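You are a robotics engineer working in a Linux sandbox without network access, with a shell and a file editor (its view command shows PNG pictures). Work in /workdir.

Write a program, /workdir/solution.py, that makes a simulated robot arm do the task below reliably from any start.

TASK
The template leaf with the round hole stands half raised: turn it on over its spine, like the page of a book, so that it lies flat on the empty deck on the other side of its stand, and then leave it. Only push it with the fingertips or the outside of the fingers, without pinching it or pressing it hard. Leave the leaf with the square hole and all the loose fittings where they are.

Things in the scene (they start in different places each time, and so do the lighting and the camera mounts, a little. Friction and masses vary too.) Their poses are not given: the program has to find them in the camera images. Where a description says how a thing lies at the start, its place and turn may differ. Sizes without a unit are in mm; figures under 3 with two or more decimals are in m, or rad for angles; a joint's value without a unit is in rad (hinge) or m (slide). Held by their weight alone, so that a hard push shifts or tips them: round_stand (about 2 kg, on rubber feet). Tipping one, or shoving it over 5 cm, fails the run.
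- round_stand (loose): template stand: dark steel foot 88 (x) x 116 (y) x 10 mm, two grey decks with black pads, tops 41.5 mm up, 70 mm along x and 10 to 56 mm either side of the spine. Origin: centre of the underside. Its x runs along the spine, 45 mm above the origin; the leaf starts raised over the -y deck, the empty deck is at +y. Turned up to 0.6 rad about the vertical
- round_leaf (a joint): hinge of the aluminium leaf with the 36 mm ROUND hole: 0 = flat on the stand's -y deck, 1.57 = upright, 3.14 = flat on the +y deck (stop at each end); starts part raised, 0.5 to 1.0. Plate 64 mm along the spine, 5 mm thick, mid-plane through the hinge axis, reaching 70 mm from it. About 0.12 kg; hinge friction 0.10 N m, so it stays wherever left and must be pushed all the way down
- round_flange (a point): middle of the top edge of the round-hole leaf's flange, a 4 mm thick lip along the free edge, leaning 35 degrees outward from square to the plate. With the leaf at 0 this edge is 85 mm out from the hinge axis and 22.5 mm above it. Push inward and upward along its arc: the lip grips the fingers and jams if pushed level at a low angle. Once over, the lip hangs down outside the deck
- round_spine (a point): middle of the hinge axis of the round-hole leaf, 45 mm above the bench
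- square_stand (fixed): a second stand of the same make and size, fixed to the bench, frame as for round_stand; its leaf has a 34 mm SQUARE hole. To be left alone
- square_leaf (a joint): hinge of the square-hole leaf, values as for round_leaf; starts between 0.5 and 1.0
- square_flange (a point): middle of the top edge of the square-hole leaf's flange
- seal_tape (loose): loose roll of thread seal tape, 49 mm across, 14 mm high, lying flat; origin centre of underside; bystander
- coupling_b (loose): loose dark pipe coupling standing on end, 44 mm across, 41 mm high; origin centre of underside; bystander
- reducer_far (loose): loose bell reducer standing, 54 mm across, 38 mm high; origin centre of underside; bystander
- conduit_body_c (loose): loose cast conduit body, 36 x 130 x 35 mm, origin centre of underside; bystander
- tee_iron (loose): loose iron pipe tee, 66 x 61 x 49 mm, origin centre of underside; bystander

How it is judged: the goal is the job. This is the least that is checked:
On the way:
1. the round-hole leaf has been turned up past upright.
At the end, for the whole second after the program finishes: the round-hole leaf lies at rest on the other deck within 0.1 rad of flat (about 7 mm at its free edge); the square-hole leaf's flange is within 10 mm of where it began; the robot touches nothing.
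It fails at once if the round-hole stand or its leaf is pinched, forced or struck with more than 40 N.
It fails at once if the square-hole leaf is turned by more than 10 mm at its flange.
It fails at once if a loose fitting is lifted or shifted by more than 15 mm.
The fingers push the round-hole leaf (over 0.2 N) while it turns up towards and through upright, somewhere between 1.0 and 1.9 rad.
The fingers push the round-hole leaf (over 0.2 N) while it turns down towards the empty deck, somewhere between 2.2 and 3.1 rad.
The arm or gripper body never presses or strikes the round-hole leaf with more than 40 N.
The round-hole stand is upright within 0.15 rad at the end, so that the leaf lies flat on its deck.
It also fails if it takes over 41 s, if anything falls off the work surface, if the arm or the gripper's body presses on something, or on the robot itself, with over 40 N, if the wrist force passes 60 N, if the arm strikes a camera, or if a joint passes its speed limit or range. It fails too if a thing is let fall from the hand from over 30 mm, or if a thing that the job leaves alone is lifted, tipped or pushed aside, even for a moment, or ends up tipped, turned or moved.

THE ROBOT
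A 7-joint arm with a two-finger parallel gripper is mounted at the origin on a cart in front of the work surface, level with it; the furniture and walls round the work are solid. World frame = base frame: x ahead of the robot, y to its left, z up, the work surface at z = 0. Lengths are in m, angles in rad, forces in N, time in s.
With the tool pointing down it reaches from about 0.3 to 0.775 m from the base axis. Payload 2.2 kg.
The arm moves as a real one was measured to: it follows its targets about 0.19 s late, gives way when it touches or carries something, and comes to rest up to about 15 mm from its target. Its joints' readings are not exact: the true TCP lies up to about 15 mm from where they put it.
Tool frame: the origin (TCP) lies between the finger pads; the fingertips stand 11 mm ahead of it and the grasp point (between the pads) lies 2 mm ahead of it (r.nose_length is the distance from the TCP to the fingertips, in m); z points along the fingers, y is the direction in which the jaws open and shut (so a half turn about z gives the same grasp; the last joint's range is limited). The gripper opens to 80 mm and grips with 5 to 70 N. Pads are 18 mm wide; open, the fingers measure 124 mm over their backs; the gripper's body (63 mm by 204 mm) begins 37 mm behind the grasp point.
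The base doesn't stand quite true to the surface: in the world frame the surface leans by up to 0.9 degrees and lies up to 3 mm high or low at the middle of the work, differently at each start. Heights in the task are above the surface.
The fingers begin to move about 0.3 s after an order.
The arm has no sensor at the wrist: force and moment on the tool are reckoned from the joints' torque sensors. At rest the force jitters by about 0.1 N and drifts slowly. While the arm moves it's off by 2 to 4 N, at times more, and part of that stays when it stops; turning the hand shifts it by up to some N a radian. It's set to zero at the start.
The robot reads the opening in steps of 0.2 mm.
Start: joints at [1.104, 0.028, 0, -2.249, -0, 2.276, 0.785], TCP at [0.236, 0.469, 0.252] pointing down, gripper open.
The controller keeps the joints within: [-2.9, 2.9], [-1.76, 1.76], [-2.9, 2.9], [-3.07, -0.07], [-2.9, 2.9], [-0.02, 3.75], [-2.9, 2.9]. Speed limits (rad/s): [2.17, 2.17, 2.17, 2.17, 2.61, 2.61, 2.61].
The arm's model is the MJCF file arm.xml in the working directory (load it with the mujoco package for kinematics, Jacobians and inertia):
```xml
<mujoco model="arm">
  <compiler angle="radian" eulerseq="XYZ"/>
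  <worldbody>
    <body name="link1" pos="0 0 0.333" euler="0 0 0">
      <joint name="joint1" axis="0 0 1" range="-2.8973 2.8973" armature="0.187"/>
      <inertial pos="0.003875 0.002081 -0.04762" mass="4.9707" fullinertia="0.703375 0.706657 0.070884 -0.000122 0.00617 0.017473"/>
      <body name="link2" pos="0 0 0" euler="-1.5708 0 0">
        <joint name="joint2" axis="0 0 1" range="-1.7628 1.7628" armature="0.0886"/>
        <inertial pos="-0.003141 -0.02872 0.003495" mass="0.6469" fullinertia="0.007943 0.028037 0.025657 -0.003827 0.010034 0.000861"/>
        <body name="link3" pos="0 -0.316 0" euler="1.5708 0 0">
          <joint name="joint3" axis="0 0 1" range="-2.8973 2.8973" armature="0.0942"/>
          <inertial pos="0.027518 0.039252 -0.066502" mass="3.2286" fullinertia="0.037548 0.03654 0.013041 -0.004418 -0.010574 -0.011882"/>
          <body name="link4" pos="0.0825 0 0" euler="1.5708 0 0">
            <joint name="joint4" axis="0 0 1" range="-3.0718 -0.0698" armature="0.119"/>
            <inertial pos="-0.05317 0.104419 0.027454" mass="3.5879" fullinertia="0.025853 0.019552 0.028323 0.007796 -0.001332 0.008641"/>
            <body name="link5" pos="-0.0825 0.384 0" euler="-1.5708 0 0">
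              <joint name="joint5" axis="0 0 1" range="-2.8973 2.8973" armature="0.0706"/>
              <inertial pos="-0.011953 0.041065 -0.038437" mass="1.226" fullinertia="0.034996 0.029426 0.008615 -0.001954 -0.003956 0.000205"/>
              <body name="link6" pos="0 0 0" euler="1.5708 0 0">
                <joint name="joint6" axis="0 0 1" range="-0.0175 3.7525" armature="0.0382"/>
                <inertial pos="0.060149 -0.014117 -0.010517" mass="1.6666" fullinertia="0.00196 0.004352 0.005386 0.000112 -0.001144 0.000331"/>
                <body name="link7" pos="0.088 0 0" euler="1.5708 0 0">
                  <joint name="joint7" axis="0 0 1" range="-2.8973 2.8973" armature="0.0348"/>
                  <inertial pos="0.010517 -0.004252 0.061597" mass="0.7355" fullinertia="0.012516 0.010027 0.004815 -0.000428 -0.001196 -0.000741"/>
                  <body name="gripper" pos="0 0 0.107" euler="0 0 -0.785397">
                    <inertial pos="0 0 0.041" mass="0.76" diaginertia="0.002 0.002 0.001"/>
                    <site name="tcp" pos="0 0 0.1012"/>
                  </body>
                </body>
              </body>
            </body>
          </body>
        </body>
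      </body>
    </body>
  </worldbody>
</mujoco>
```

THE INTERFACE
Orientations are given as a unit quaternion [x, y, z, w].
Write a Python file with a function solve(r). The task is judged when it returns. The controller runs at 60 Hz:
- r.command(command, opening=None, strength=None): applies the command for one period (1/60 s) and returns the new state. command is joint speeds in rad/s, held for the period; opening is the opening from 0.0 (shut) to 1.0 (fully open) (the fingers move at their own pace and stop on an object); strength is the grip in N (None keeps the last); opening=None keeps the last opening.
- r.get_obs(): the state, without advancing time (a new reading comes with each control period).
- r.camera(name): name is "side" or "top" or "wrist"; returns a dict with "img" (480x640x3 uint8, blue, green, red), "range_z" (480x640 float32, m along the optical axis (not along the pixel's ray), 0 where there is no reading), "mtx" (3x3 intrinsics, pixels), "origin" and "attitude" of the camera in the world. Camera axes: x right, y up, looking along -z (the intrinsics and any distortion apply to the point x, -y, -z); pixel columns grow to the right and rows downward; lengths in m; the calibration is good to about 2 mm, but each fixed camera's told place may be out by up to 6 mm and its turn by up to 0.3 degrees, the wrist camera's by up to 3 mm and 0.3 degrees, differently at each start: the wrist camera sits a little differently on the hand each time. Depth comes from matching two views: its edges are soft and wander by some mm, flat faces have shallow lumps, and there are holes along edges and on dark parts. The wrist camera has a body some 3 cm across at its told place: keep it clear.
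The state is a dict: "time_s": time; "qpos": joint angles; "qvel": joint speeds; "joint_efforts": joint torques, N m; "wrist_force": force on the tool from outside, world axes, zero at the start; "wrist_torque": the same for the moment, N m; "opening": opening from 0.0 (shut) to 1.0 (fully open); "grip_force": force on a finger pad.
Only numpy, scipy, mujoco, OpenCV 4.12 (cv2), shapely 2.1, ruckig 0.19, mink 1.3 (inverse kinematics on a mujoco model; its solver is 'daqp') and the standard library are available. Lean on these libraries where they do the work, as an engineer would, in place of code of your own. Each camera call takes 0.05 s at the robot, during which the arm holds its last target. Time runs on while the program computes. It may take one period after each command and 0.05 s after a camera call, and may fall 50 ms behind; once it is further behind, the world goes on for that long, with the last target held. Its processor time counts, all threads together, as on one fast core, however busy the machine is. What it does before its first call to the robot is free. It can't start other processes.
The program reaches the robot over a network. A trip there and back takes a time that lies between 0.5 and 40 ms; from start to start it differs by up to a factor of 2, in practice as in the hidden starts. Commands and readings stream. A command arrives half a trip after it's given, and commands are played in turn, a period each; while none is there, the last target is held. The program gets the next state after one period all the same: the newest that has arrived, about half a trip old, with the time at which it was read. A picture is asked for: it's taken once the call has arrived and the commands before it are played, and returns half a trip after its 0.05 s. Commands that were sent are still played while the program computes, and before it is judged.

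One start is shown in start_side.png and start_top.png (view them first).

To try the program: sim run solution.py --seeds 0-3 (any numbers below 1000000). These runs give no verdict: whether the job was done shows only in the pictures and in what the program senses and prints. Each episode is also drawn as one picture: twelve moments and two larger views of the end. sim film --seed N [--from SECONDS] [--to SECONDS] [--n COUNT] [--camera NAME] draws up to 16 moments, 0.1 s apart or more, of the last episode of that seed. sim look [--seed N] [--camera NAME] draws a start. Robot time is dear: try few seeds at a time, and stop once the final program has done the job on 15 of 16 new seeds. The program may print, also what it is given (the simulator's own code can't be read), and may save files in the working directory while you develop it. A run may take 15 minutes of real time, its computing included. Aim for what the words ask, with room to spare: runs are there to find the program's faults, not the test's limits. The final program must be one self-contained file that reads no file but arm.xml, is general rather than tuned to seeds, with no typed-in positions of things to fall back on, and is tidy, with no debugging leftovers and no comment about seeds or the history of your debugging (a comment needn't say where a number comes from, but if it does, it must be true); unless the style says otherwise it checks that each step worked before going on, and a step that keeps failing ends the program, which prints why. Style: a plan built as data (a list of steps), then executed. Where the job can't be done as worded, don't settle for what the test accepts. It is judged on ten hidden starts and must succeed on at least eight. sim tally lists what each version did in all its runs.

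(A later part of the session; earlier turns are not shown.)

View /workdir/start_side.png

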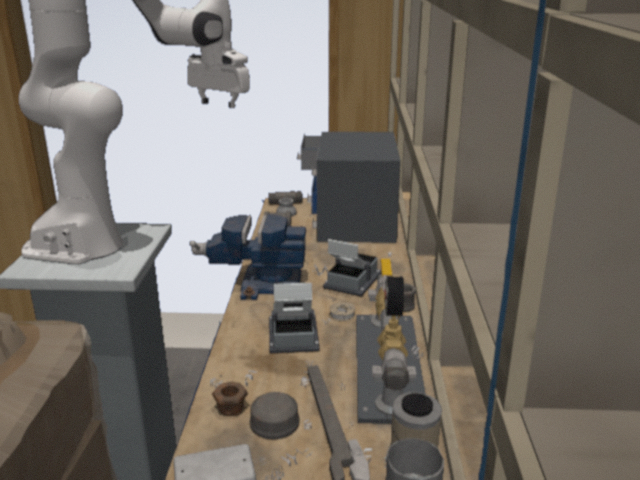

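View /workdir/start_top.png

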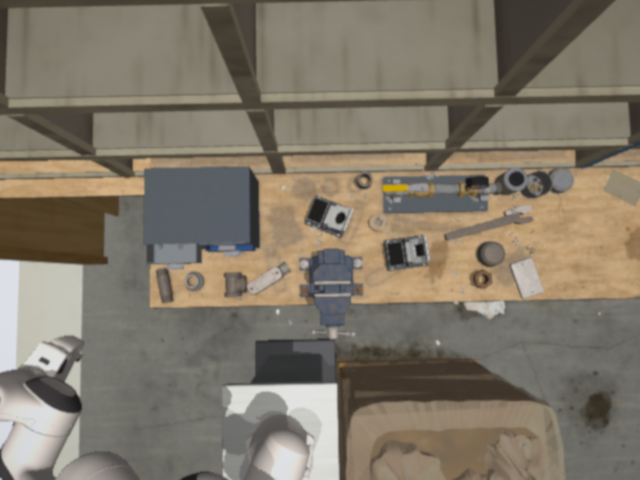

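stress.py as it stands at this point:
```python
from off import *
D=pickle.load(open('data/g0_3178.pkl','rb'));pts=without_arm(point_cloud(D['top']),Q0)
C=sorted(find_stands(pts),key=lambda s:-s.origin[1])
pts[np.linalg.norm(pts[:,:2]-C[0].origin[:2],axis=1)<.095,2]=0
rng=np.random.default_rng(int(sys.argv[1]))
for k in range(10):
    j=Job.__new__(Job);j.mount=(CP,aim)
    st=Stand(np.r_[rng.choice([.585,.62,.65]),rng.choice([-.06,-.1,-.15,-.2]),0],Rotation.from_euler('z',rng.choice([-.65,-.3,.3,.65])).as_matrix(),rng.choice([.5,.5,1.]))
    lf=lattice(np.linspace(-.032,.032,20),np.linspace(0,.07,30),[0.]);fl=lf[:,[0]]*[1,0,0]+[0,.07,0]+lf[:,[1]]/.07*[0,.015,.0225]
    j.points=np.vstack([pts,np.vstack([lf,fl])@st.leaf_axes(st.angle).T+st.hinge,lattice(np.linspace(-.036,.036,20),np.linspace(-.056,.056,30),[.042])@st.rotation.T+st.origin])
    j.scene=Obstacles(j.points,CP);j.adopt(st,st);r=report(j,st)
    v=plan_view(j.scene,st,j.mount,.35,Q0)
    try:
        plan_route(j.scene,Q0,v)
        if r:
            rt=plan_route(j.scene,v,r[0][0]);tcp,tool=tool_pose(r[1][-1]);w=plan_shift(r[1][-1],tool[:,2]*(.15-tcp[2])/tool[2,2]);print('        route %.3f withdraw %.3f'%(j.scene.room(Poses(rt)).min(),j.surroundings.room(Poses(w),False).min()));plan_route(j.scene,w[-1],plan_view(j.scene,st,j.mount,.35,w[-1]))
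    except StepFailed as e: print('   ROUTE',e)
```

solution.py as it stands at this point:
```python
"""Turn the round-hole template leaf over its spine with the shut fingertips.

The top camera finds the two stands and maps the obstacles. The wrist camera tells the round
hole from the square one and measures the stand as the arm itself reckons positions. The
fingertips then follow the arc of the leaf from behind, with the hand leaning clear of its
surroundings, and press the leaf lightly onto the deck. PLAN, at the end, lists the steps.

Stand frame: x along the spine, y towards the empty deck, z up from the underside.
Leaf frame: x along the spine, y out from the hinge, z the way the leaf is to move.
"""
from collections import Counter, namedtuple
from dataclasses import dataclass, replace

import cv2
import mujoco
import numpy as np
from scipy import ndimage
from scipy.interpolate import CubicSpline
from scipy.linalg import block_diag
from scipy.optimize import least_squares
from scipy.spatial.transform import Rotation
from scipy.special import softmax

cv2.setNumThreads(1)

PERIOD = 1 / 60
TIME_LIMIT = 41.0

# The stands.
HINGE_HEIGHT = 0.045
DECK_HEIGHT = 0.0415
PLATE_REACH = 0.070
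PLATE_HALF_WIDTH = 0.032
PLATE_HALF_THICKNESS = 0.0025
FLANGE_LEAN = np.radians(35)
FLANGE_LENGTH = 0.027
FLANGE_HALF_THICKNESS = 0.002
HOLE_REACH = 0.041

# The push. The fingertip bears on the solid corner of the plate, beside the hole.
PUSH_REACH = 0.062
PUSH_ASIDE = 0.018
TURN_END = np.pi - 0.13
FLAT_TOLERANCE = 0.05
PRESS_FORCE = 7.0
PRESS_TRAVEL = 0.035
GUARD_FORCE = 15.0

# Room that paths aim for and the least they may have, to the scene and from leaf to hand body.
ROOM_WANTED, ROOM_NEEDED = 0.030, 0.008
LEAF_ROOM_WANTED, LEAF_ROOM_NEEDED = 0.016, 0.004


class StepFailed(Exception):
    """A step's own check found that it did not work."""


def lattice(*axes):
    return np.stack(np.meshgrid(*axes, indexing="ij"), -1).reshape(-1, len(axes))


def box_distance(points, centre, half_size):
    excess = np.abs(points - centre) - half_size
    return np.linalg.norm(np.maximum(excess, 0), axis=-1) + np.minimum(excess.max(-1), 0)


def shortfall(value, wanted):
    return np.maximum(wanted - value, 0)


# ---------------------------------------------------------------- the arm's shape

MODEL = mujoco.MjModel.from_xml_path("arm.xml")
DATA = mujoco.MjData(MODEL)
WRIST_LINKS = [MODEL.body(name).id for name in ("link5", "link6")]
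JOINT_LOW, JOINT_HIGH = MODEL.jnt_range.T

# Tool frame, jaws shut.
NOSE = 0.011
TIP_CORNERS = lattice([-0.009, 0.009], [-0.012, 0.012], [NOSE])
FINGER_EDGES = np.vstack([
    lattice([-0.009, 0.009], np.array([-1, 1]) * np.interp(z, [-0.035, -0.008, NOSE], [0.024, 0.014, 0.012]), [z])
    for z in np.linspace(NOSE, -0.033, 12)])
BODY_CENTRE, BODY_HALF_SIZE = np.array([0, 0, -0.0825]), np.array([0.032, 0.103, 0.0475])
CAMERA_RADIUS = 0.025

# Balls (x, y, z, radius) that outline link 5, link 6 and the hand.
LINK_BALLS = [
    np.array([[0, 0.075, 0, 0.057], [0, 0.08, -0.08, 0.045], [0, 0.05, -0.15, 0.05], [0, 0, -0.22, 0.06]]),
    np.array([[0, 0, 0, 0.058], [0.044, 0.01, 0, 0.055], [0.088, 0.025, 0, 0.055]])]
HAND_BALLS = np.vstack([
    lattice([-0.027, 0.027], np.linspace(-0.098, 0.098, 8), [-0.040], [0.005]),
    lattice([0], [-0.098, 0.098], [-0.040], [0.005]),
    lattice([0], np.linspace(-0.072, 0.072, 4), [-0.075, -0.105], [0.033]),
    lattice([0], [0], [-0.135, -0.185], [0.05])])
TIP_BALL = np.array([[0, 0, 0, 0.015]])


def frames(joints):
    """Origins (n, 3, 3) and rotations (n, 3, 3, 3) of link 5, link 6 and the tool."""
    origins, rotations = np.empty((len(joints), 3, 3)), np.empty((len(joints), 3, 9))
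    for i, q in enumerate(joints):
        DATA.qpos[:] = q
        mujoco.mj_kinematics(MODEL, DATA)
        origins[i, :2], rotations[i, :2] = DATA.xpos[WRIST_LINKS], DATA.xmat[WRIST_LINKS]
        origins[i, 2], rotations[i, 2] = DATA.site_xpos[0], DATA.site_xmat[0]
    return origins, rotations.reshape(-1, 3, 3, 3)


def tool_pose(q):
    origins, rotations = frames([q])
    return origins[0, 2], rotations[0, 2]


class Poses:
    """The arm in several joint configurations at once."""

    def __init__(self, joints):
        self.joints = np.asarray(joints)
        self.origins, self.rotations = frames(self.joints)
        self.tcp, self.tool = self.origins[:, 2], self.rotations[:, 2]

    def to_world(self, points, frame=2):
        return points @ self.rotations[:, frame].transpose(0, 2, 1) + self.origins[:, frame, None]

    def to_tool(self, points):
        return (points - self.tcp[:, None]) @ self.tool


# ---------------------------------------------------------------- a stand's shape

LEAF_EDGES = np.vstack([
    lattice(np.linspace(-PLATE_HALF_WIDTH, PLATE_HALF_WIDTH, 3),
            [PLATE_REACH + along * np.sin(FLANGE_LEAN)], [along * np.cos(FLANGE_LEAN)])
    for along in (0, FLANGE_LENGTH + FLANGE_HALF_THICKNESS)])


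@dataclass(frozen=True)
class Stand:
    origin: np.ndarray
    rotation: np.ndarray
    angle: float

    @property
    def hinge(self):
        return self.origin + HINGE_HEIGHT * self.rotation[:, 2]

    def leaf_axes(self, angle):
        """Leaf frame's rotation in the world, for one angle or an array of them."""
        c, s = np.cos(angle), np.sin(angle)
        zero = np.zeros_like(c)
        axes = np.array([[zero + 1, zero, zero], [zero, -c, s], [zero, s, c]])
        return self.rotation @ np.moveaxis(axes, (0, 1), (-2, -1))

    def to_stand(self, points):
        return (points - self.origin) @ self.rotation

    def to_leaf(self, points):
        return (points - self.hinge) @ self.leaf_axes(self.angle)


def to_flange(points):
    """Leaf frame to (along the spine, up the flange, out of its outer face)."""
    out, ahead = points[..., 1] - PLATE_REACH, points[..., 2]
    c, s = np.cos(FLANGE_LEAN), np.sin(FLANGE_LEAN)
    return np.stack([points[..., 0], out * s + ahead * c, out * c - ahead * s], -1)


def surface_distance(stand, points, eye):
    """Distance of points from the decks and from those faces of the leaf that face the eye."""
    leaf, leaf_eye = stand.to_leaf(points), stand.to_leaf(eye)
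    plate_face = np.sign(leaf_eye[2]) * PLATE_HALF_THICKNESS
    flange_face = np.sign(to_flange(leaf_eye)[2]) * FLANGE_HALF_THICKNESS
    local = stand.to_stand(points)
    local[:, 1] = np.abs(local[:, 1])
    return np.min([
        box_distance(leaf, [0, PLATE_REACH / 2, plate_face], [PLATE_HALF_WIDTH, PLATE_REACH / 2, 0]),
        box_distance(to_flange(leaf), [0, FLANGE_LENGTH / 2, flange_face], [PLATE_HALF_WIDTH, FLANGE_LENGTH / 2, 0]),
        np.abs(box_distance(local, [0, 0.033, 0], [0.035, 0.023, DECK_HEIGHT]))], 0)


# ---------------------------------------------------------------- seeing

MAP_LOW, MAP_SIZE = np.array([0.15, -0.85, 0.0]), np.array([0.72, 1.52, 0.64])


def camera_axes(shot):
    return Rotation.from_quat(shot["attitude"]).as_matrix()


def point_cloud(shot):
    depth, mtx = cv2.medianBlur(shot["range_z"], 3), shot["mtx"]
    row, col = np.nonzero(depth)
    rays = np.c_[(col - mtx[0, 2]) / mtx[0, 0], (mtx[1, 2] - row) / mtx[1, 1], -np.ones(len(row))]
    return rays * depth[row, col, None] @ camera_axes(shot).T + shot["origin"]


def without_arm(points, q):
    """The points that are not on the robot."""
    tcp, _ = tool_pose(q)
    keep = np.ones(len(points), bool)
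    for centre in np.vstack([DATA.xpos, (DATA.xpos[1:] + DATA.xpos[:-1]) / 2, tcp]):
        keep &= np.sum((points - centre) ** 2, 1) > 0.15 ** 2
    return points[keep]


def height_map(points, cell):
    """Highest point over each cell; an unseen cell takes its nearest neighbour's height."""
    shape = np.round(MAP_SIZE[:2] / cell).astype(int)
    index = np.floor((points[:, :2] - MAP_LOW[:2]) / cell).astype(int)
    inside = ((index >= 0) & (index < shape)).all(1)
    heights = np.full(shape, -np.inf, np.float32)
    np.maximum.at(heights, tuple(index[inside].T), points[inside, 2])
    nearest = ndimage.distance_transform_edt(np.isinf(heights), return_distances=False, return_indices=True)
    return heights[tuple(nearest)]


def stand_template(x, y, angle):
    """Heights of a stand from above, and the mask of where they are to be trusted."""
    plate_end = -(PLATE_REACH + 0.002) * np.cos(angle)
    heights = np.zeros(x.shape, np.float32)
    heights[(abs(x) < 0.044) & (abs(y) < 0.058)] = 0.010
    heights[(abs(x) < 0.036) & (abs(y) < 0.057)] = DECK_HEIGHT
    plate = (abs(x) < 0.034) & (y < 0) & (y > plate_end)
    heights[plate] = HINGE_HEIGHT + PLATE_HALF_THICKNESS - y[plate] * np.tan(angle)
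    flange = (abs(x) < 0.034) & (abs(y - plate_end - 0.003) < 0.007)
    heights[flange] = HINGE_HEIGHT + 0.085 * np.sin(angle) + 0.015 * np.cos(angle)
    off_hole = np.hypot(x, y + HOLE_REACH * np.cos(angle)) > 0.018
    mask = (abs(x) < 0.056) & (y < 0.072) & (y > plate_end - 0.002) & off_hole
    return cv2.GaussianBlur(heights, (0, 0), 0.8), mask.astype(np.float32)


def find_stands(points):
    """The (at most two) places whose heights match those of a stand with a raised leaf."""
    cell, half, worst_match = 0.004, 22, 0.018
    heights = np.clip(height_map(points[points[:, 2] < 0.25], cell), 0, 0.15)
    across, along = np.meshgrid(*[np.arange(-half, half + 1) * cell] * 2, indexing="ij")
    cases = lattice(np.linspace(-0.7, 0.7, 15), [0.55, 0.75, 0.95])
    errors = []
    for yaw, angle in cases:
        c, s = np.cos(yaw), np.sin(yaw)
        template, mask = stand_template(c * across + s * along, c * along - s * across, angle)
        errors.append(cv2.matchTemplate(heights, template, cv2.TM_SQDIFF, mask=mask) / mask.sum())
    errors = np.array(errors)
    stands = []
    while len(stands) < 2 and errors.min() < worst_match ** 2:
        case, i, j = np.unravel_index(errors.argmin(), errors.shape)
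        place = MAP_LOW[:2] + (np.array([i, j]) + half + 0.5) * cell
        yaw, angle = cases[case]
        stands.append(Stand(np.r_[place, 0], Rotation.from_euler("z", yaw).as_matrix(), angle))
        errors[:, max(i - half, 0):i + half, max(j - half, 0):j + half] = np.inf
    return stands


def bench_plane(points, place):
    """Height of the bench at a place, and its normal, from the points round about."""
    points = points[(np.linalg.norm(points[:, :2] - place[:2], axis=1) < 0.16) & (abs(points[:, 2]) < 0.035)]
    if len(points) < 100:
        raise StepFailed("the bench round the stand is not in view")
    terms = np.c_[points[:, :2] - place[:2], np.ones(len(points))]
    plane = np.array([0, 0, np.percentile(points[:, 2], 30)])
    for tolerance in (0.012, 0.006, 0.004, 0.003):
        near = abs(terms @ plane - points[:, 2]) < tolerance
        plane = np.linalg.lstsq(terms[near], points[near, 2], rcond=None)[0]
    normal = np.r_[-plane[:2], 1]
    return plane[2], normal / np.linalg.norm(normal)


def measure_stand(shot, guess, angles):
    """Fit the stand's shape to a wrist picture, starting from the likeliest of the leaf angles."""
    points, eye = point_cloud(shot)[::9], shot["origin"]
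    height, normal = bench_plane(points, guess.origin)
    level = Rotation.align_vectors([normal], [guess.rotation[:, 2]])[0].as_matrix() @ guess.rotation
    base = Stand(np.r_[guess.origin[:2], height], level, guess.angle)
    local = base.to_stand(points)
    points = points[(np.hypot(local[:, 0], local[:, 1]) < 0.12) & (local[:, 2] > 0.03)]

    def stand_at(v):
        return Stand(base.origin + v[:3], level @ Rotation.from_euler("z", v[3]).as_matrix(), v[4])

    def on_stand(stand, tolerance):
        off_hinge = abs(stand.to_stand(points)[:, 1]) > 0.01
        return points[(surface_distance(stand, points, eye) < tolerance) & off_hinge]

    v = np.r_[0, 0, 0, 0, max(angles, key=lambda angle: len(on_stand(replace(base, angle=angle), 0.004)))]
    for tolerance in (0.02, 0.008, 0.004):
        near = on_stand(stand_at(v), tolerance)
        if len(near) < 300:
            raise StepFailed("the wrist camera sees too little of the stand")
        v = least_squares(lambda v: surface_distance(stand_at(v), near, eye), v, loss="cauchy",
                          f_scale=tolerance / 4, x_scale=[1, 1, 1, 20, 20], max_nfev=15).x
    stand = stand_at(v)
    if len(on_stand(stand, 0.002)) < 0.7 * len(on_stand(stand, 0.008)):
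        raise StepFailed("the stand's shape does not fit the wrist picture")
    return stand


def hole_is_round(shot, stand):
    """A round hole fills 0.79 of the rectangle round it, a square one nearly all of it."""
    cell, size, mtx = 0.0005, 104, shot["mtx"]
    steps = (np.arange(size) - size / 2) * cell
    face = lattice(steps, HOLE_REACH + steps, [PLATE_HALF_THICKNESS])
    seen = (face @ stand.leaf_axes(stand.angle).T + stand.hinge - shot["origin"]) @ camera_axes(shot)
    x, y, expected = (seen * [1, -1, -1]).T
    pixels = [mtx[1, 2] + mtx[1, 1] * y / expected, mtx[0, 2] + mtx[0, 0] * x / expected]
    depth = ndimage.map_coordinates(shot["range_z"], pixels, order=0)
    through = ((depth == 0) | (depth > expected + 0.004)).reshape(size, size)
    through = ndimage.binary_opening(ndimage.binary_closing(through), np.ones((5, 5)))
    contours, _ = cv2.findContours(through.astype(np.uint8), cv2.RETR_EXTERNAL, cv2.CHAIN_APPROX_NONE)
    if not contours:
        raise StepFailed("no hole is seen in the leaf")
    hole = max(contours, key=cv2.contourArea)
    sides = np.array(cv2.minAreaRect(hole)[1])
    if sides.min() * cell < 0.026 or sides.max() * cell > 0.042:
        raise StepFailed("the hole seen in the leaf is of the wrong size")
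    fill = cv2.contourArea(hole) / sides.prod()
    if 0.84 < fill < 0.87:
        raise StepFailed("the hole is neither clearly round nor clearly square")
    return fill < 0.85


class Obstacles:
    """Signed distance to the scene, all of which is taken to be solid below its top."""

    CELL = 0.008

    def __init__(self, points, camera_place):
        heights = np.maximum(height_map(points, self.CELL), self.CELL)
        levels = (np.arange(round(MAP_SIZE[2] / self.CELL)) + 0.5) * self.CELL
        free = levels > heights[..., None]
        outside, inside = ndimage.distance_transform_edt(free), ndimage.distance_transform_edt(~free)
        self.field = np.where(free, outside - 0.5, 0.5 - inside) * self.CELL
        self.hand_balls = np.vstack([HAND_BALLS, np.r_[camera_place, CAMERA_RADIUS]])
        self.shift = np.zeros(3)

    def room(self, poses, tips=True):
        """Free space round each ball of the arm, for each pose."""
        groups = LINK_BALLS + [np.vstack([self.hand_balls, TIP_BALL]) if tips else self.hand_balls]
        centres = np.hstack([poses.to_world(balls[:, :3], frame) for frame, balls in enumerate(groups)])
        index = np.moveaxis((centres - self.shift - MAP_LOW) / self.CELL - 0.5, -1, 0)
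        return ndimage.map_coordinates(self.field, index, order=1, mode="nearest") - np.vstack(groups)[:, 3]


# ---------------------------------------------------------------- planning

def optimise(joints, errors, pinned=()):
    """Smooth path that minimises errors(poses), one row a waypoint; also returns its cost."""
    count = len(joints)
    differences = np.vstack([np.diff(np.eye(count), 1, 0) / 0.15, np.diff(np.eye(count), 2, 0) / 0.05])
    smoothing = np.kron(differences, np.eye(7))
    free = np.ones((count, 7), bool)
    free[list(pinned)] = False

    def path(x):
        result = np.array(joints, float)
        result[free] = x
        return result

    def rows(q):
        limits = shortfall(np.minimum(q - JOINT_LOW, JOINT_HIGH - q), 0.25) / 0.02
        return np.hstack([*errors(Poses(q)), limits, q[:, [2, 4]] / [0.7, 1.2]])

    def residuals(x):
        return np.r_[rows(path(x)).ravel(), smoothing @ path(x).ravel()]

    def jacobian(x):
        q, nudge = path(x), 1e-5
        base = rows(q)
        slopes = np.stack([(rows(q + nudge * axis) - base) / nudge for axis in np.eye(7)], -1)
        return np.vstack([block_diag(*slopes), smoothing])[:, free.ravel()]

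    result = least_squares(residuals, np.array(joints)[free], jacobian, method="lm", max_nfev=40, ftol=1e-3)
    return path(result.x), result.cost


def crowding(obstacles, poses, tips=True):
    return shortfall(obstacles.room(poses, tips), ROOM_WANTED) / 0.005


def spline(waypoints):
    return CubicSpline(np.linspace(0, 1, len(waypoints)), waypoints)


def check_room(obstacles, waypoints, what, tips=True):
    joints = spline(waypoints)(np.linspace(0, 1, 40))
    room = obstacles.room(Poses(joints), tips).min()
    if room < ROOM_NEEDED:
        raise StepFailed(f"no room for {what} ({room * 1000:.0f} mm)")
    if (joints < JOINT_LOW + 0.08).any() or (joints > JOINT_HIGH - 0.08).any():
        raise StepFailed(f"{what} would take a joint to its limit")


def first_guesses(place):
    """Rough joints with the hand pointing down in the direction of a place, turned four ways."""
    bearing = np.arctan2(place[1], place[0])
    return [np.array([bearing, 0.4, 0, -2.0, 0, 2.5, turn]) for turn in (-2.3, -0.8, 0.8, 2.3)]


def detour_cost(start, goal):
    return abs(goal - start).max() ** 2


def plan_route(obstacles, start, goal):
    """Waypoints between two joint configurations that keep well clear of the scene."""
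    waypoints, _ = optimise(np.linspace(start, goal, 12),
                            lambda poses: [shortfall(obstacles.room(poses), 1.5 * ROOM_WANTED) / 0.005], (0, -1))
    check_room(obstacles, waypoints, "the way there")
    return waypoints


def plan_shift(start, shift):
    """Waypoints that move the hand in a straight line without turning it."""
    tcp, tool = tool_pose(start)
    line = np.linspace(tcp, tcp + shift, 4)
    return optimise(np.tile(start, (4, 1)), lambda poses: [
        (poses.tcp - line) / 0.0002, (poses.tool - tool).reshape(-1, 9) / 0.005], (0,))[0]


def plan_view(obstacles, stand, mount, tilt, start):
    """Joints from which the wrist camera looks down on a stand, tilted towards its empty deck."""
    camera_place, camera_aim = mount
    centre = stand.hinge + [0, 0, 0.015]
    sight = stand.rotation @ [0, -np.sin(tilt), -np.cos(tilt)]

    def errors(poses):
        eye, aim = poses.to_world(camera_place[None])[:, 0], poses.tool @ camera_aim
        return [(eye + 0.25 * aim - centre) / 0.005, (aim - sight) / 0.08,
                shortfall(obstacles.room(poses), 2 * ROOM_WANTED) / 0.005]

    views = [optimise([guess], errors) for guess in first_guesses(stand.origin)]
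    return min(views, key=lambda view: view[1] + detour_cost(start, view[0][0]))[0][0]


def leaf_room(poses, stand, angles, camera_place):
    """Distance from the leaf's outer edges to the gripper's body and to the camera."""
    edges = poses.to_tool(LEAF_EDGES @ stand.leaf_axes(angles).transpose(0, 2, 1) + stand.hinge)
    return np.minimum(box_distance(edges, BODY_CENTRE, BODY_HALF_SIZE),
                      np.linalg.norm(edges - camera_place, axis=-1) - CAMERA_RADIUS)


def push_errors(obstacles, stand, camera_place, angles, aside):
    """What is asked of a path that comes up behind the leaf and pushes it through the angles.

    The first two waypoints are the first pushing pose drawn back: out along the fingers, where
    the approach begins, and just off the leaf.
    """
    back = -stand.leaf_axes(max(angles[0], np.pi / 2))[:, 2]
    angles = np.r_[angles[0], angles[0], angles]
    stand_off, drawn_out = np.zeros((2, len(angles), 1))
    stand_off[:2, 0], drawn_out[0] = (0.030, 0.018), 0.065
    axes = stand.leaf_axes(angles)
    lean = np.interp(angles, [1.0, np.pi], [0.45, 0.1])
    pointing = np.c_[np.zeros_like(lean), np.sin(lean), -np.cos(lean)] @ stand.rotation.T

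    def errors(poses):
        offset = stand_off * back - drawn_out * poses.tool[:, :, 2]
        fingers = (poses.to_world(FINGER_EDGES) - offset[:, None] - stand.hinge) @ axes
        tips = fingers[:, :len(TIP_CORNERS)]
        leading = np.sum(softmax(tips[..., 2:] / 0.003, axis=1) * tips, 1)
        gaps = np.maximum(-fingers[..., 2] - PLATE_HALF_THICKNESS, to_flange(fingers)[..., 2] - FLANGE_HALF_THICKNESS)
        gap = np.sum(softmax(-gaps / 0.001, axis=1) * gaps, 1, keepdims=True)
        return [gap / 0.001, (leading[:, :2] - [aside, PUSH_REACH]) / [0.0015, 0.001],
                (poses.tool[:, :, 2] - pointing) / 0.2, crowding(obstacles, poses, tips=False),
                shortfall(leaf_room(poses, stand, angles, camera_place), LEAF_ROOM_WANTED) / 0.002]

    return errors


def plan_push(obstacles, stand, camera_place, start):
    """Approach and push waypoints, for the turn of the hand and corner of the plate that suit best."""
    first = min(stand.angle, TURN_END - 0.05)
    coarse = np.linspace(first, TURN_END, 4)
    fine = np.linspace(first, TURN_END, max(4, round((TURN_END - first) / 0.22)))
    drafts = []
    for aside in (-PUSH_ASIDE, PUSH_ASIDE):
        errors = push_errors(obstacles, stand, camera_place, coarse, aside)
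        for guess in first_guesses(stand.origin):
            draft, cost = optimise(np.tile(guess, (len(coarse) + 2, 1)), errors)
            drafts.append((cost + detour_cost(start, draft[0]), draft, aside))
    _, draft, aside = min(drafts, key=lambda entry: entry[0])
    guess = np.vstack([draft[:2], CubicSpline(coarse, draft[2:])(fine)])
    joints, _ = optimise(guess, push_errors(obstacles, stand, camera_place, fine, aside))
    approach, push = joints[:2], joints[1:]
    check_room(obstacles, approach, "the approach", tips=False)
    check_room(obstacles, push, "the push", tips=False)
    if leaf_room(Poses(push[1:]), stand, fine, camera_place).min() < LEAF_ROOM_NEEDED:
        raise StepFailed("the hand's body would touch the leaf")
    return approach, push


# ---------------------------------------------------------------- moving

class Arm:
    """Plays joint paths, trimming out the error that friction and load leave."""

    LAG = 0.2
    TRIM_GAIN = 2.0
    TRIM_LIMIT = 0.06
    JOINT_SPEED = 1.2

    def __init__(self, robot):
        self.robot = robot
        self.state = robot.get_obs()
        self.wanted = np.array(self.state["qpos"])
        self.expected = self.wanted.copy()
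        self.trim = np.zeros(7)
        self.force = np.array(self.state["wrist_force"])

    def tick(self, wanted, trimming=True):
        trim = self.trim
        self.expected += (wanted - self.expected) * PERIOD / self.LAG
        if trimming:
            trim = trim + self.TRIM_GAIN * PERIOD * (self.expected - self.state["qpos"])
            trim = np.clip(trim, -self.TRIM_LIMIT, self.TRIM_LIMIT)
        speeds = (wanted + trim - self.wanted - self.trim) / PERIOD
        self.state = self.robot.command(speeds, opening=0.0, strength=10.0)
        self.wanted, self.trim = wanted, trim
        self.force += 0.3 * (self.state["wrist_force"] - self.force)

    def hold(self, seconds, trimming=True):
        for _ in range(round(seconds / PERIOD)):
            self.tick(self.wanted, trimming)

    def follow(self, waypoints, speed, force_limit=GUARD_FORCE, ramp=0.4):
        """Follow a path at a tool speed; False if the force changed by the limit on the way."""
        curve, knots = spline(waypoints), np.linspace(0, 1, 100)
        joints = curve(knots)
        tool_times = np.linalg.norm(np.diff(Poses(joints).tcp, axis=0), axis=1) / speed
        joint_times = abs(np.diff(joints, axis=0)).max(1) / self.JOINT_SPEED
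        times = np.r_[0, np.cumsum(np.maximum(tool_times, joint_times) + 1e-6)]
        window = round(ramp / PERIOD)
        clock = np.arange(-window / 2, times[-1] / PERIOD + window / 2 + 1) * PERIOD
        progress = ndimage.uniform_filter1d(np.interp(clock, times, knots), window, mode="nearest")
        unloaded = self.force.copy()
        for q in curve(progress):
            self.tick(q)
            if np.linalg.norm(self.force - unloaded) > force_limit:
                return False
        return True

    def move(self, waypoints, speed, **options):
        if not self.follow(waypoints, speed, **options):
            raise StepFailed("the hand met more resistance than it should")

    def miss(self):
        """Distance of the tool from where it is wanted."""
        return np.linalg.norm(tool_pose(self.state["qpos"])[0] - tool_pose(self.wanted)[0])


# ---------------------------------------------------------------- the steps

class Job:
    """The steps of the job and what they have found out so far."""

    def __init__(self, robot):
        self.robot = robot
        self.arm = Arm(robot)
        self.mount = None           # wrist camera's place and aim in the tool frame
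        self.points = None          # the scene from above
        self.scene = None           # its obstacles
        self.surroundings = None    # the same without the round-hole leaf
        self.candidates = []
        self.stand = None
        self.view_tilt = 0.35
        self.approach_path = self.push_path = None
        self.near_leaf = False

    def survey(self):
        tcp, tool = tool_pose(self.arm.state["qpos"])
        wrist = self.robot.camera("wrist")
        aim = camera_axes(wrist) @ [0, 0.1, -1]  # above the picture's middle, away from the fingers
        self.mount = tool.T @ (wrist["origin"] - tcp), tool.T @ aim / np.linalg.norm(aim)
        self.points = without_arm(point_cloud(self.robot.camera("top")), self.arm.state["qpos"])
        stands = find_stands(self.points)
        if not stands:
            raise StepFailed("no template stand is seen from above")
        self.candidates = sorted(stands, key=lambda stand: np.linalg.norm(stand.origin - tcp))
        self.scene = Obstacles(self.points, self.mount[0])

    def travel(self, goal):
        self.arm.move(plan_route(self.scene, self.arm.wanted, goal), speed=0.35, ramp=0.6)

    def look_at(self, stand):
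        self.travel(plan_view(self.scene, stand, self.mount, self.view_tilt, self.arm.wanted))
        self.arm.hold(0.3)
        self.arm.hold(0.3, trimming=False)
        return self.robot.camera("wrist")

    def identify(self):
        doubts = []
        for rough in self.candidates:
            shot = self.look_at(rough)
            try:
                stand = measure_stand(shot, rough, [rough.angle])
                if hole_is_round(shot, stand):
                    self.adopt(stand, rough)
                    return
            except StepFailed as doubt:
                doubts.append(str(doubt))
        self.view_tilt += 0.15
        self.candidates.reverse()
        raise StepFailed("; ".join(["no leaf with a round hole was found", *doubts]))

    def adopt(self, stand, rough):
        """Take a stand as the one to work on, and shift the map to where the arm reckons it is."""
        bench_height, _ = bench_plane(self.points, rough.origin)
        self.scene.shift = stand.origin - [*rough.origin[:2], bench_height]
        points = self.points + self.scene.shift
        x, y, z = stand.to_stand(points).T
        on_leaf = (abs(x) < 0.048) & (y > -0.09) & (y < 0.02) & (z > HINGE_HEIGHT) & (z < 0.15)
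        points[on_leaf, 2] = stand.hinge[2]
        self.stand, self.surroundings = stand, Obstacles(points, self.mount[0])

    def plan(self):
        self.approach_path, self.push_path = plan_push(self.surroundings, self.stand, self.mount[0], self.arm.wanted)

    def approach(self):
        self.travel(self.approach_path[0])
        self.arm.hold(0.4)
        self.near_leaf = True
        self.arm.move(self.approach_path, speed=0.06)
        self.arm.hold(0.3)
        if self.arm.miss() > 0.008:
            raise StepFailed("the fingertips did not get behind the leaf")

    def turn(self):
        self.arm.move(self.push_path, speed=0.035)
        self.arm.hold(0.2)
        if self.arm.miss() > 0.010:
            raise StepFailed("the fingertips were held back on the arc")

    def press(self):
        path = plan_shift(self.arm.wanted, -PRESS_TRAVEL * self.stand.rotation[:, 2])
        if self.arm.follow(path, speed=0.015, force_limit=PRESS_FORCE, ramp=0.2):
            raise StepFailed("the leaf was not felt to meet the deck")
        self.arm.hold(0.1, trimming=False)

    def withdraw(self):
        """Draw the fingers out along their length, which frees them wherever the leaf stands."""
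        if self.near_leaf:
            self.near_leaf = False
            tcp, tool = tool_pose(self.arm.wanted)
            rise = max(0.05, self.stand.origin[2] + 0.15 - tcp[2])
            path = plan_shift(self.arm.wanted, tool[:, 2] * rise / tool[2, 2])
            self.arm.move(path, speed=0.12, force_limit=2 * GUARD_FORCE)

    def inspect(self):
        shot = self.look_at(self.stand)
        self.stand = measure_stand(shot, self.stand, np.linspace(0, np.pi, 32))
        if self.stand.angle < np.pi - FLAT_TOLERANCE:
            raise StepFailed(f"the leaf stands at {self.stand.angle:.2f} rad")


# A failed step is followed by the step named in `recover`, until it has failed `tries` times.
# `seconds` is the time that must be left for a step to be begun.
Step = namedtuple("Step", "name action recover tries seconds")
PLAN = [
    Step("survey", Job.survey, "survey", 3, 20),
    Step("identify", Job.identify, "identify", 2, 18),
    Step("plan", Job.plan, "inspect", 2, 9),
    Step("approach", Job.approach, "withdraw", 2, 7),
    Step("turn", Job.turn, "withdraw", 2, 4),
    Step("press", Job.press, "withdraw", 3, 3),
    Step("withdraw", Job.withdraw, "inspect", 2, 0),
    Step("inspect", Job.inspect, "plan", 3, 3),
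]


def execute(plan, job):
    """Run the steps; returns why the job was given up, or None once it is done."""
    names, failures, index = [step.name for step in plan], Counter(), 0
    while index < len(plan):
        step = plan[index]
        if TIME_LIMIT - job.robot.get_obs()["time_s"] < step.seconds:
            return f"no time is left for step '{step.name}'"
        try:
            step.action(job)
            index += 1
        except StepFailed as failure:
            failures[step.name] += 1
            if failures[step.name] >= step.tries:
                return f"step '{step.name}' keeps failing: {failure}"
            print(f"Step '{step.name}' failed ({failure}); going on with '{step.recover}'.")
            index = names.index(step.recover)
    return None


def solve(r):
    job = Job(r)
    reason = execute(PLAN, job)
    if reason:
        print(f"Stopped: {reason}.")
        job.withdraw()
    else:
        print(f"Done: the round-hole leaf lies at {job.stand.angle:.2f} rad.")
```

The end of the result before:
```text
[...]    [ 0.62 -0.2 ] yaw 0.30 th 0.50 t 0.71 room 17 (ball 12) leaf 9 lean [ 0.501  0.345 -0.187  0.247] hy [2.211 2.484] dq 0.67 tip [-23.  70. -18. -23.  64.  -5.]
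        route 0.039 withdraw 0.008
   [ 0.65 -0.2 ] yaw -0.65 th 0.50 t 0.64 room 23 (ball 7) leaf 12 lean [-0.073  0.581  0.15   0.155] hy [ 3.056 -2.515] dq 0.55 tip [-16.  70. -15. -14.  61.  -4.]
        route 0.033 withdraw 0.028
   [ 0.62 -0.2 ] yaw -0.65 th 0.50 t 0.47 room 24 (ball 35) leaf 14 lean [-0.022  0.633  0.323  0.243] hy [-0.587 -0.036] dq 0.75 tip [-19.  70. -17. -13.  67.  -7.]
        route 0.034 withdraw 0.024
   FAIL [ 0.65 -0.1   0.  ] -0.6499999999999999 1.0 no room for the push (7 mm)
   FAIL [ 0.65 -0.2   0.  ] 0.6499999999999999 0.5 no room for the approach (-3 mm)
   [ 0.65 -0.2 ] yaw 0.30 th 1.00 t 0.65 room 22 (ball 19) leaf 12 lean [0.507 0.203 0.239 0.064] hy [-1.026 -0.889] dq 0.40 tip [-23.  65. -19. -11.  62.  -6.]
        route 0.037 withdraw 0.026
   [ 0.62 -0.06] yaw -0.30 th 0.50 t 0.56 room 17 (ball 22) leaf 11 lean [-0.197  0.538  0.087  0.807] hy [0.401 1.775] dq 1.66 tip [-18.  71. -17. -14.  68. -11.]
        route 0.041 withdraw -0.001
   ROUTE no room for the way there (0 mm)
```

```bash
cd /workdir; python - <<'E'
s=open('solution.py').read()
def rep(a,b):
    global s
    assert s.count(a)==1,a
    s=s.replace(a,b)
rep('''def without_arm(''','''def depth_behind(shot, depth, points):
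    """How far behind each point a depth picture's reading lies; nan where it has none."""
    x, y, z = ((points - shot["origin"]) @ camera_axes(shot) * [1, -1, -1]).T
    mtx = shot["mtx"]
    reading = ndimage.map_coordinates(depth, [mtx[1, 2] + mtx[1, 1] * y / z, mtx[0, 2] + mtx[0, 0] * x / z], order=0)
    return np.where(reading > 0, reading - z, np.nan)


def without_arm(''')
rep(s[s.index("    cell, size, mtx = 0.0005"):s.index("    through = ndimage.binary_opening")],'''    cell, size = 0.0005, 104
    steps = (np.arange(size) - size / 2) * cell
    face = lattice(steps, HOLE_REACH + steps, [PLATE_HALF_THICKNESS]) @ stand.leaf_axes(stand.angle).T + stand.hinge
    through = ~(depth_behind(shot, shot["range_z"], face) < 0.004).reshape(size, size)
''')
rep('"""Signed distance to the scene, all of which is taken to be solid below its top."""','"""Signed distance to the scene: all that lies below its top and was not seen to be empty."""')
rep("def __init__(self, points, camera_place):","def __init__(self, shot, points, camera_place):")
rep('''        free = levels > heights[..., None]
''','''        free = levels > heights[..., None]
        nearest_depth = cv2.erode(cv2.medianBlur(shot["range_z"], 3), np.ones((3, 3), np.uint8))
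        covered = MAP_LOW + (np.argwhere(~free) + 0.5) * self.CELL
        free[~free] = (depth_behind(shot, nearest_depth, covered) > 0.02) & (covered[:, 2] > HINGE_HEIGHT)
''')
rep('''        self.points = None          # the scene from above
''','''        self.overview = None        # the top camera's picture
        self.points = None          # the scene in it
''')
rep('''        self.points = without_arm(point_cloud(self.robot.camera("top")), self.arm.state["qpos"])
''','''        self.overview = self.robot.camera("top")
        self.points = without_arm(point_cloud(self.overview), self.arm.state["qpos"])
''')
rep("Obstacles(self.points, self.mount[0])","Obstacles(self.overview, self.points, self.mount[0])")
rep(s[s.index("        self.scene.shift = stand"):s.index("    def plan(self)")],'''        shift = stand.origin - [*rough.origin[:2], bench_height]
        x, y, z = stand.to_stand(self.points + shift).T
        on_leaf = (abs(x) < 0.048) & (y > -0.09) & (y < 0.02) & (z > HINGE_HEIGHT) & (z < 0.15)
        flattened = self.points.copy()
        flattened[on_leaf, 2] = bench_height + HINGE_HEIGHT
        self.stand, self.surroundings = stand, Obstacles(self.overview, flattened, self.mount[0])
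        self.scene.shift = self.surroundings.shift = shift

''')
rep('''def crowding(obstacles, poses, tips=True):
    return shortfall(obstacles.room(poses, tips), ROOM_WANTED) / 0.005
''','''def crowding(room, wanted):
    """Error for having less room than wanted, which rises steeply as the room runs out."""
    return shortfall(room, wanted) / 0.006 + shortfall(room, 2 * ROOM_NEEDED) / 0.002
''')
rep("[shortfall(obstacles.room(poses), 1.5 * ROOM_WANTED) / 0.005]","[crowding(obstacles.room(poses), 1.5 * ROOM_WANTED)]")
rep("shortfall(obstacles.room(poses), 2 * ROOM_WANTED) / 0.005]","crowding(obstacles.room(poses), 2 * ROOM_WANTED)]")
rep(" crowding(obstacles, poses, tips=False),","\n                crowding(obstacles.room(poses, tips=False), ROOM_WANTED),")
rep("0.016, 0.004","0.014, 0.004")
rep("        self.near_leaf = False\n\n    def survey","        self.way_in = None          # where in the arm's trail the approach began\n\n    def survey")
rep("        self.near_leaf = True\n","        self.way_in = len(self.arm.trail) - 1\n")
rep(s[s.index('        """Draw the fingers out'):s.index("    def inspect")],'''        """Go back the way the fingers came, which leads away from the leaf wherever it stands."""
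        if self.way_in is not None:
            way_out, self.way_in = self.arm.way_back(self.way_in), None
            self.arm.move(way_out, speed=0.13, force_limit=2 * GUARD_FORCE)

''')
rep("        self.trim = np.zeros(7)\n","        self.trim = np.zeros(7)\n        self.trail = [self.wanted]\n")
rep("        self.wanted, self.trim = wanted, trim\n","        self.wanted, self.trim = wanted, trim\n        self.trail.append(wanted)\n")
rep('''    def miss(self):''','''    def way_back(self, index):
        """Evenly spaced waypoints back along the trail to one of its entries."""
        trail = np.array(self.trail[index:][::-1])
        covered = np.r_[0, np.cumsum(np.linalg.norm(np.diff(trail, axis=0), axis=1))]
        spacing = np.linspace(0, covered[-1], 40)
        return np.transpose([np.interp(spacing, covered, joint) for joint in trail.T])

    def miss(self):''')
open('solution.py','w').write(s)
o=open('stress.py').read()
o=o.replace("j.scene=Obstacles(j.points,CP)","j.overview=top;j.scene=Obstacles(top,j.points,CP)").replace("rng=","top=dict(D['top']);rng=")
o=o.replace("    j.overview=top;","""    z=D['top']['range_z'].copy();c=(j.points[len(pts):]-top['origin'])@camera_axes(top)*[1,-1,-1];K=top['mtx'];z[(K[1,2]+K[1,1]*c[:,1]/c[:,2]).astype(int),(K[0,2]+K[0,0]*c[:,0]/c[:,2]).astype(int)]=c[:,2];top['range_z']=z
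    j.overview=top;""")
a=o.index("tcp,tool=");b=o.index("    except")
o=o[:a]+"print('        route %.3f'%(j.scene.room(Poses(rt)).min()));plan_route(j.scene,r[0][0],plan_view(j.scene,st,j.mount,.35,r[0][0]))\n"+o[b:]
open('stress.py','w').write(o)
E
for i in 1 2 3 4; do python stress.py $i > s$i.txt 2>&1 & done; wait; cat s?.txt | paste -sd' ' | sed 's/   \[ 0/\n[ 0/g; s/FAIL/\nFAIL/g' | sort -u
```

```text

FAIL [ 0.65 -0.2   0.  ] 0.6499999999999999 0.5 no room for the approach (6 mm) 
FAIL [ 0.65 -0.2   0.  ] 0.6499999999999999 0.5 no room for the approach (6 mm)    
[ 0.585 -0.06 ] yaw -0.30 th 0.50 t 0.58 room 16 (ball 8) leaf 9 lean [-0.303  0.284 -0.281  0.684] hy [1.084 1.15 ] dq 0.39 tip [ 24.  72. -16.  11.  69. -12.]         route 0.021 
[ 0.585 -0.06 ] yaw 0.65 th 1.00 t 0.51 room 25 (ball 14) leaf 14 lean [ 0.062  0.344 -0.122  0.239] hy [-1.371 -2.204] dq 1.05 tip [-22.  64. -14. -23.  66.  -4.]         route 0.024 
[ 0.585 -0.1  ] yaw -0.65 th 0.50 t 0.62 room 20 (ball 35) leaf 8 lean [-0.421  0.454 -0.076  0.251] hy [0.317 1.561] dq 0.91 tip [ 23.  69. -18.  15.  65.  -4.]         route 0.033 
[ 0.585 -0.1  ] yaw 0.65 th 0.50 t 0.63 room 18 (ball 7) leaf 7 lean [0.386 0.41  0.222 0.463] hy [2.069 0.587] dq 1.43 tip [ 13.  71. -19.  20.  70.  -8.]         route 0.023 
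[ 0.585 -0.15 ] yaw -0.30 th 0.50 t 0.47 room 30 (ball 31) leaf 11 lean [-0.062  0.58  -0.014  0.163] hy [2.525 3.063] dq 0.42 tip [ 17.  70. -19.  18.  64.  -3.]         route 0.046 
[ 0.585 -0.15 ] yaw 0.65 th 1.00 t 0.45 room 27 (ball 8) leaf 13 lean [ 0.234  0.316 -0.225  0.224] hy [2.103 2.594] dq 0.41 tip [ 13.  64. -18.  13.  63.  -5.]         route 0.024 
[ 0.585 -0.2  ] yaw -0.30 th 0.50 t 0.45 room 28 (ball 13) leaf 11 lean [-0.087  0.513 -0.047  0.191] hy [2.925 2.817] dq 0.46 tip [ 21.  70. -18.  17.  65.  -3.]         route 0.029 
[ 0.585 -0.2  ] yaw 0.65 th 0.50 t 0.61 room 14 (ball 18) leaf 7 lean [ 0.498  0.243 -0.131  0.66 ] hy [2.012 2.418] dq 0.68 tip [-25.  71. -18. -15.  70. -11.]         route 0.039 
[ 0.62 -0.06] yaw -0.30 th 0.50 t 0.60 room 18 (ball 22) leaf 10 lean [-0.174  0.517 -0.104  0.774] hy [0.422 1.556] dq 1.30 tip [-18.  71. -18. -22.  68. -10.]         route 0.043
[ 0.62 -0.1 ] yaw -0.30 th 0.50 t 0.56 room 24 (ball 35) leaf 10 lean [-0.083  0.523 -0.158  0.492] hy [0.171 1.305] dq 0.87 tip [-19.  70. -17. -25.  69.  -8.]         route 0.045 
[ 0.62 -0.1 ] yaw -0.65 th 0.50 t 0.52 room 21 (ball 14) leaf 8 lean [-0.286  0.425 -0.137  0.481] hy [-2.433 -2.29 ] dq 0.30 tip [ 21.  71. -18.  14.  71.  -8.]         route 0.044 
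[ 0.62 -0.1 ] yaw 0.30 th 0.50 t 0.59 room 16 (ball 14) leaf 8 lean [0.339 0.398 0.172 0.457] hy [2.306 2.032] dq 0.52 tip [ 15.  71. -18.  24.  70.  -8.]         route 0.024 
[ 0.62 -0.1 ] yaw 0.65 th 0.50 t 0.57 room 17 (ball 14) leaf 8 lean [0.405 0.292 0.001 0.502] hy [1.963 2.568] dq 0.39 tip [-25.  70. -17. -17.  72.  -9.]         route 0.022 
[ 0.62 -0.15] yaw -0.30 th 0.50 t 0.47 room 26 (ball 29) leaf 11 lean [-0.032  0.552 -0.002  0.166] hy [ 2.917 -2.893] dq 0.39 tip [ 20.  70. -17.  18.  64.  -3.]         route 0.045 
[ 0.62 -0.15] yaw -0.65 th 0.50 t 0.62 room 23 (ball 11) leaf 10 lean [-0.142  0.534  0.141  0.278] hy [0.065 0.128] dq 0.53 tip [-16.  69. -15. -15.  68.  -5.]         route 0.045    
[ 0.62 -0.15] yaw 0.65 th 0.50 t 0.60 room 16 (ball 29) leaf 8 lean [ 0.483  0.145 -0.191  0.25 ] hy [1.594 2.512] dq 0.69 tip [-28.  69. -16. -23.  65.  -5.]         route 0.022    
[ 0.62 -0.15] yaw 0.65 th 1.00 t 0.57 room 21 (ball 9) leaf 12 lean [ 0.311  0.257 -0.195  0.243] hy [1.971 2.484] dq 0.46 tip [-24.  64. -18. -23.  64.  -5.]         route 0.023 
[ 0.62 -0.15] yaw 0.65 th 1.00 t 0.60 room 21 (ball 9) leaf 12 lean [ 0.311  0.257 -0.195  0.243] hy [1.971 2.484] dq 0.46 tip [-24.  64. -18. -23.  64.  -5.]         route 0.023 
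[ 0.62 -0.2 ] yaw -0.30 th 0.50 t 0.57 room 25 (ball 35) leaf 9 lean [0.115 0.465 0.001 0.17 ] hy [-0.614 -0.278] dq 0.42 tip [-20.  71. -18. -18.  64.  -3.]         route 0.031 
[ 0.62 -0.2 ] yaw -0.65 th 0.50 t 0.45 room 25 (ball 35) leaf 10 lean [-0.09   0.455  0.081  0.278] hy [ 0.014 -0.1  ] dq 0.48 tip [-16.  71. -15. -16.  68.  -5.]         route 0.039 
[ 0.62 -0.2 ] yaw 0.30 th 0.50 t 0.57 room 16 (ball 12) leaf 8 lean [ 0.535  0.267 -0.149  0.24 ] hy [1.939 2.473] dq 0.72 tip [-26.  70. -18. -22.  65.  -4.]         route 0.030 
[ 0.65 -0.06] yaw -0.30 th 0.50 t 0.58 room 16 (ball 15) leaf 11 lean [-0.079  0.545  0.401  0.612] hy [ 0.029 -0.974] dq 1.00 tip [-17.  69. -16. -13.  69. -13.]         route 0.041 
[ 0.65 -0.06] yaw -0.65 th 0.50 t 0.57 room 10 (ball 22) leaf 11 lean [-0.082  0.544  0.087  0.868] hy [0.854 1.36 ] dq 0.96 tip [ 23.  69. -18.  16.  62. -14.]         route 0.029 
[ 0.65 -0.06] yaw 0.30 th 0.50 t 0.54 room 16 (ball 22) leaf 9 lean [0.256 0.416 0.211 0.71 ] hy [2.385 2.141] dq 0.39 tip [-20.  72. -18. -12.  71. -12.]         route 0.024 
[ 0.65 -0.06] yaw 0.65 th 0.50 t 0.60 room 16 (ball 15) leaf 9 lean [0.625 0.127 0.276 0.137] hy [-1.378 -2.066] dq 1.30 tip [-28.  68. -19.  -9.  61.  -6.]         route 0.023 
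[ 0.65 -0.1 ] yaw -0.30 th 0.50 t 0.62 room 16 (ball 35) leaf 11 lean [ 0.065  0.517 -0.03   0.536] hy [-2.699 -1.956] dq 0.40 tip [-19.  72. -17. -23.  70.  -8.]         route 0.039 
[ 0.65 -0.1 ] yaw -0.30 th 1.00 t 0.56 room 20 (ball 15) leaf 16 lean [-0.082  0.366 -0.012  0.562] hy [1.129 1.182] dq 0.25 tip [-12.  64. -17. -22.  70.  -8.]         route 0.029 
[ 0.65 -0.1 ] yaw -0.65 th 0.50 t 0.54 room 17 (ball 15) leaf 9 lean [-0.19   0.484 -0.069  0.667] hy [0.613 1.343] dq 0.88 tip [-16.  71. -18. -23.  69. -10.]         route 0.043 
[ 0.65 -0.1 ] yaw -0.65 th 0.50 t 0.56 room 17 (ball 15) leaf 9 lean [-0.19   0.484 -0.069  0.667] hy [0.613 1.343] dq 0.88 tip [-16.  71. -18. -23.  69. -10.]         route 0.043 
[ 0.65 -0.1 ] yaw -0.65 th 1.00 t 0.49 room 17 (ball 15) leaf 16 lean [-0.127  0.372 -0.069  0.668] hy [1.218 1.331] dq 0.44 tip [-11.  63. -16. -23.  69. -10.]         route 0.053    
[ 0.65 -0.1 ] yaw 0.30 th 1.00 t 0.53 room 16 (ball 15) leaf 14 lean [0.215 0.314 0.059 0.538] hy [2.426 2.322] dq 0.29 tip [-19.  65. -19. -13.  72.  -9.]         route 0.025 
[ 0.65 -0.15] yaw -0.65 th 0.50 t 0.65 room 23 (ball 35) leaf 11 lean [-0.104  0.544  0.29   0.457] hy [0.487 1.155] dq 0.77 tip [-18.  71. -18. -11.  66.  -8.]         route 0.047 
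[ 0.65 -0.2 ] yaw -0.65 th 0.50 t 0.53 room 26 (ball 14) leaf 11 lean [-0.093  0.532  0.066  0.185] hy [ 3.087 -2.765] dq 0.44 tip [-16.  70. -16. -17.  64.  -3.]         route 0.039 
[ 0.65 -0.2 ] yaw 0.30 th 1.00 t 0.52 room 17 (ball 10) leaf 10 lean [ 0.223  0.091 -0.055  0.204] hy [2.315 2.432] dq 0.19 tip [-22.  69. -19. -19.  64.  -3.]         route 0.026 
[ 0.65 -0.2 ] yaw 0.65 th 1.00 t 0.55 room 16 (ball 14) leaf 9 lean [ 0.404 -0.127  0.037  0.156] hy [1.788 1.83 ] dq 0.54 tip [-27.  70. -15. -16.  63.  -3.]         route 0.021
```

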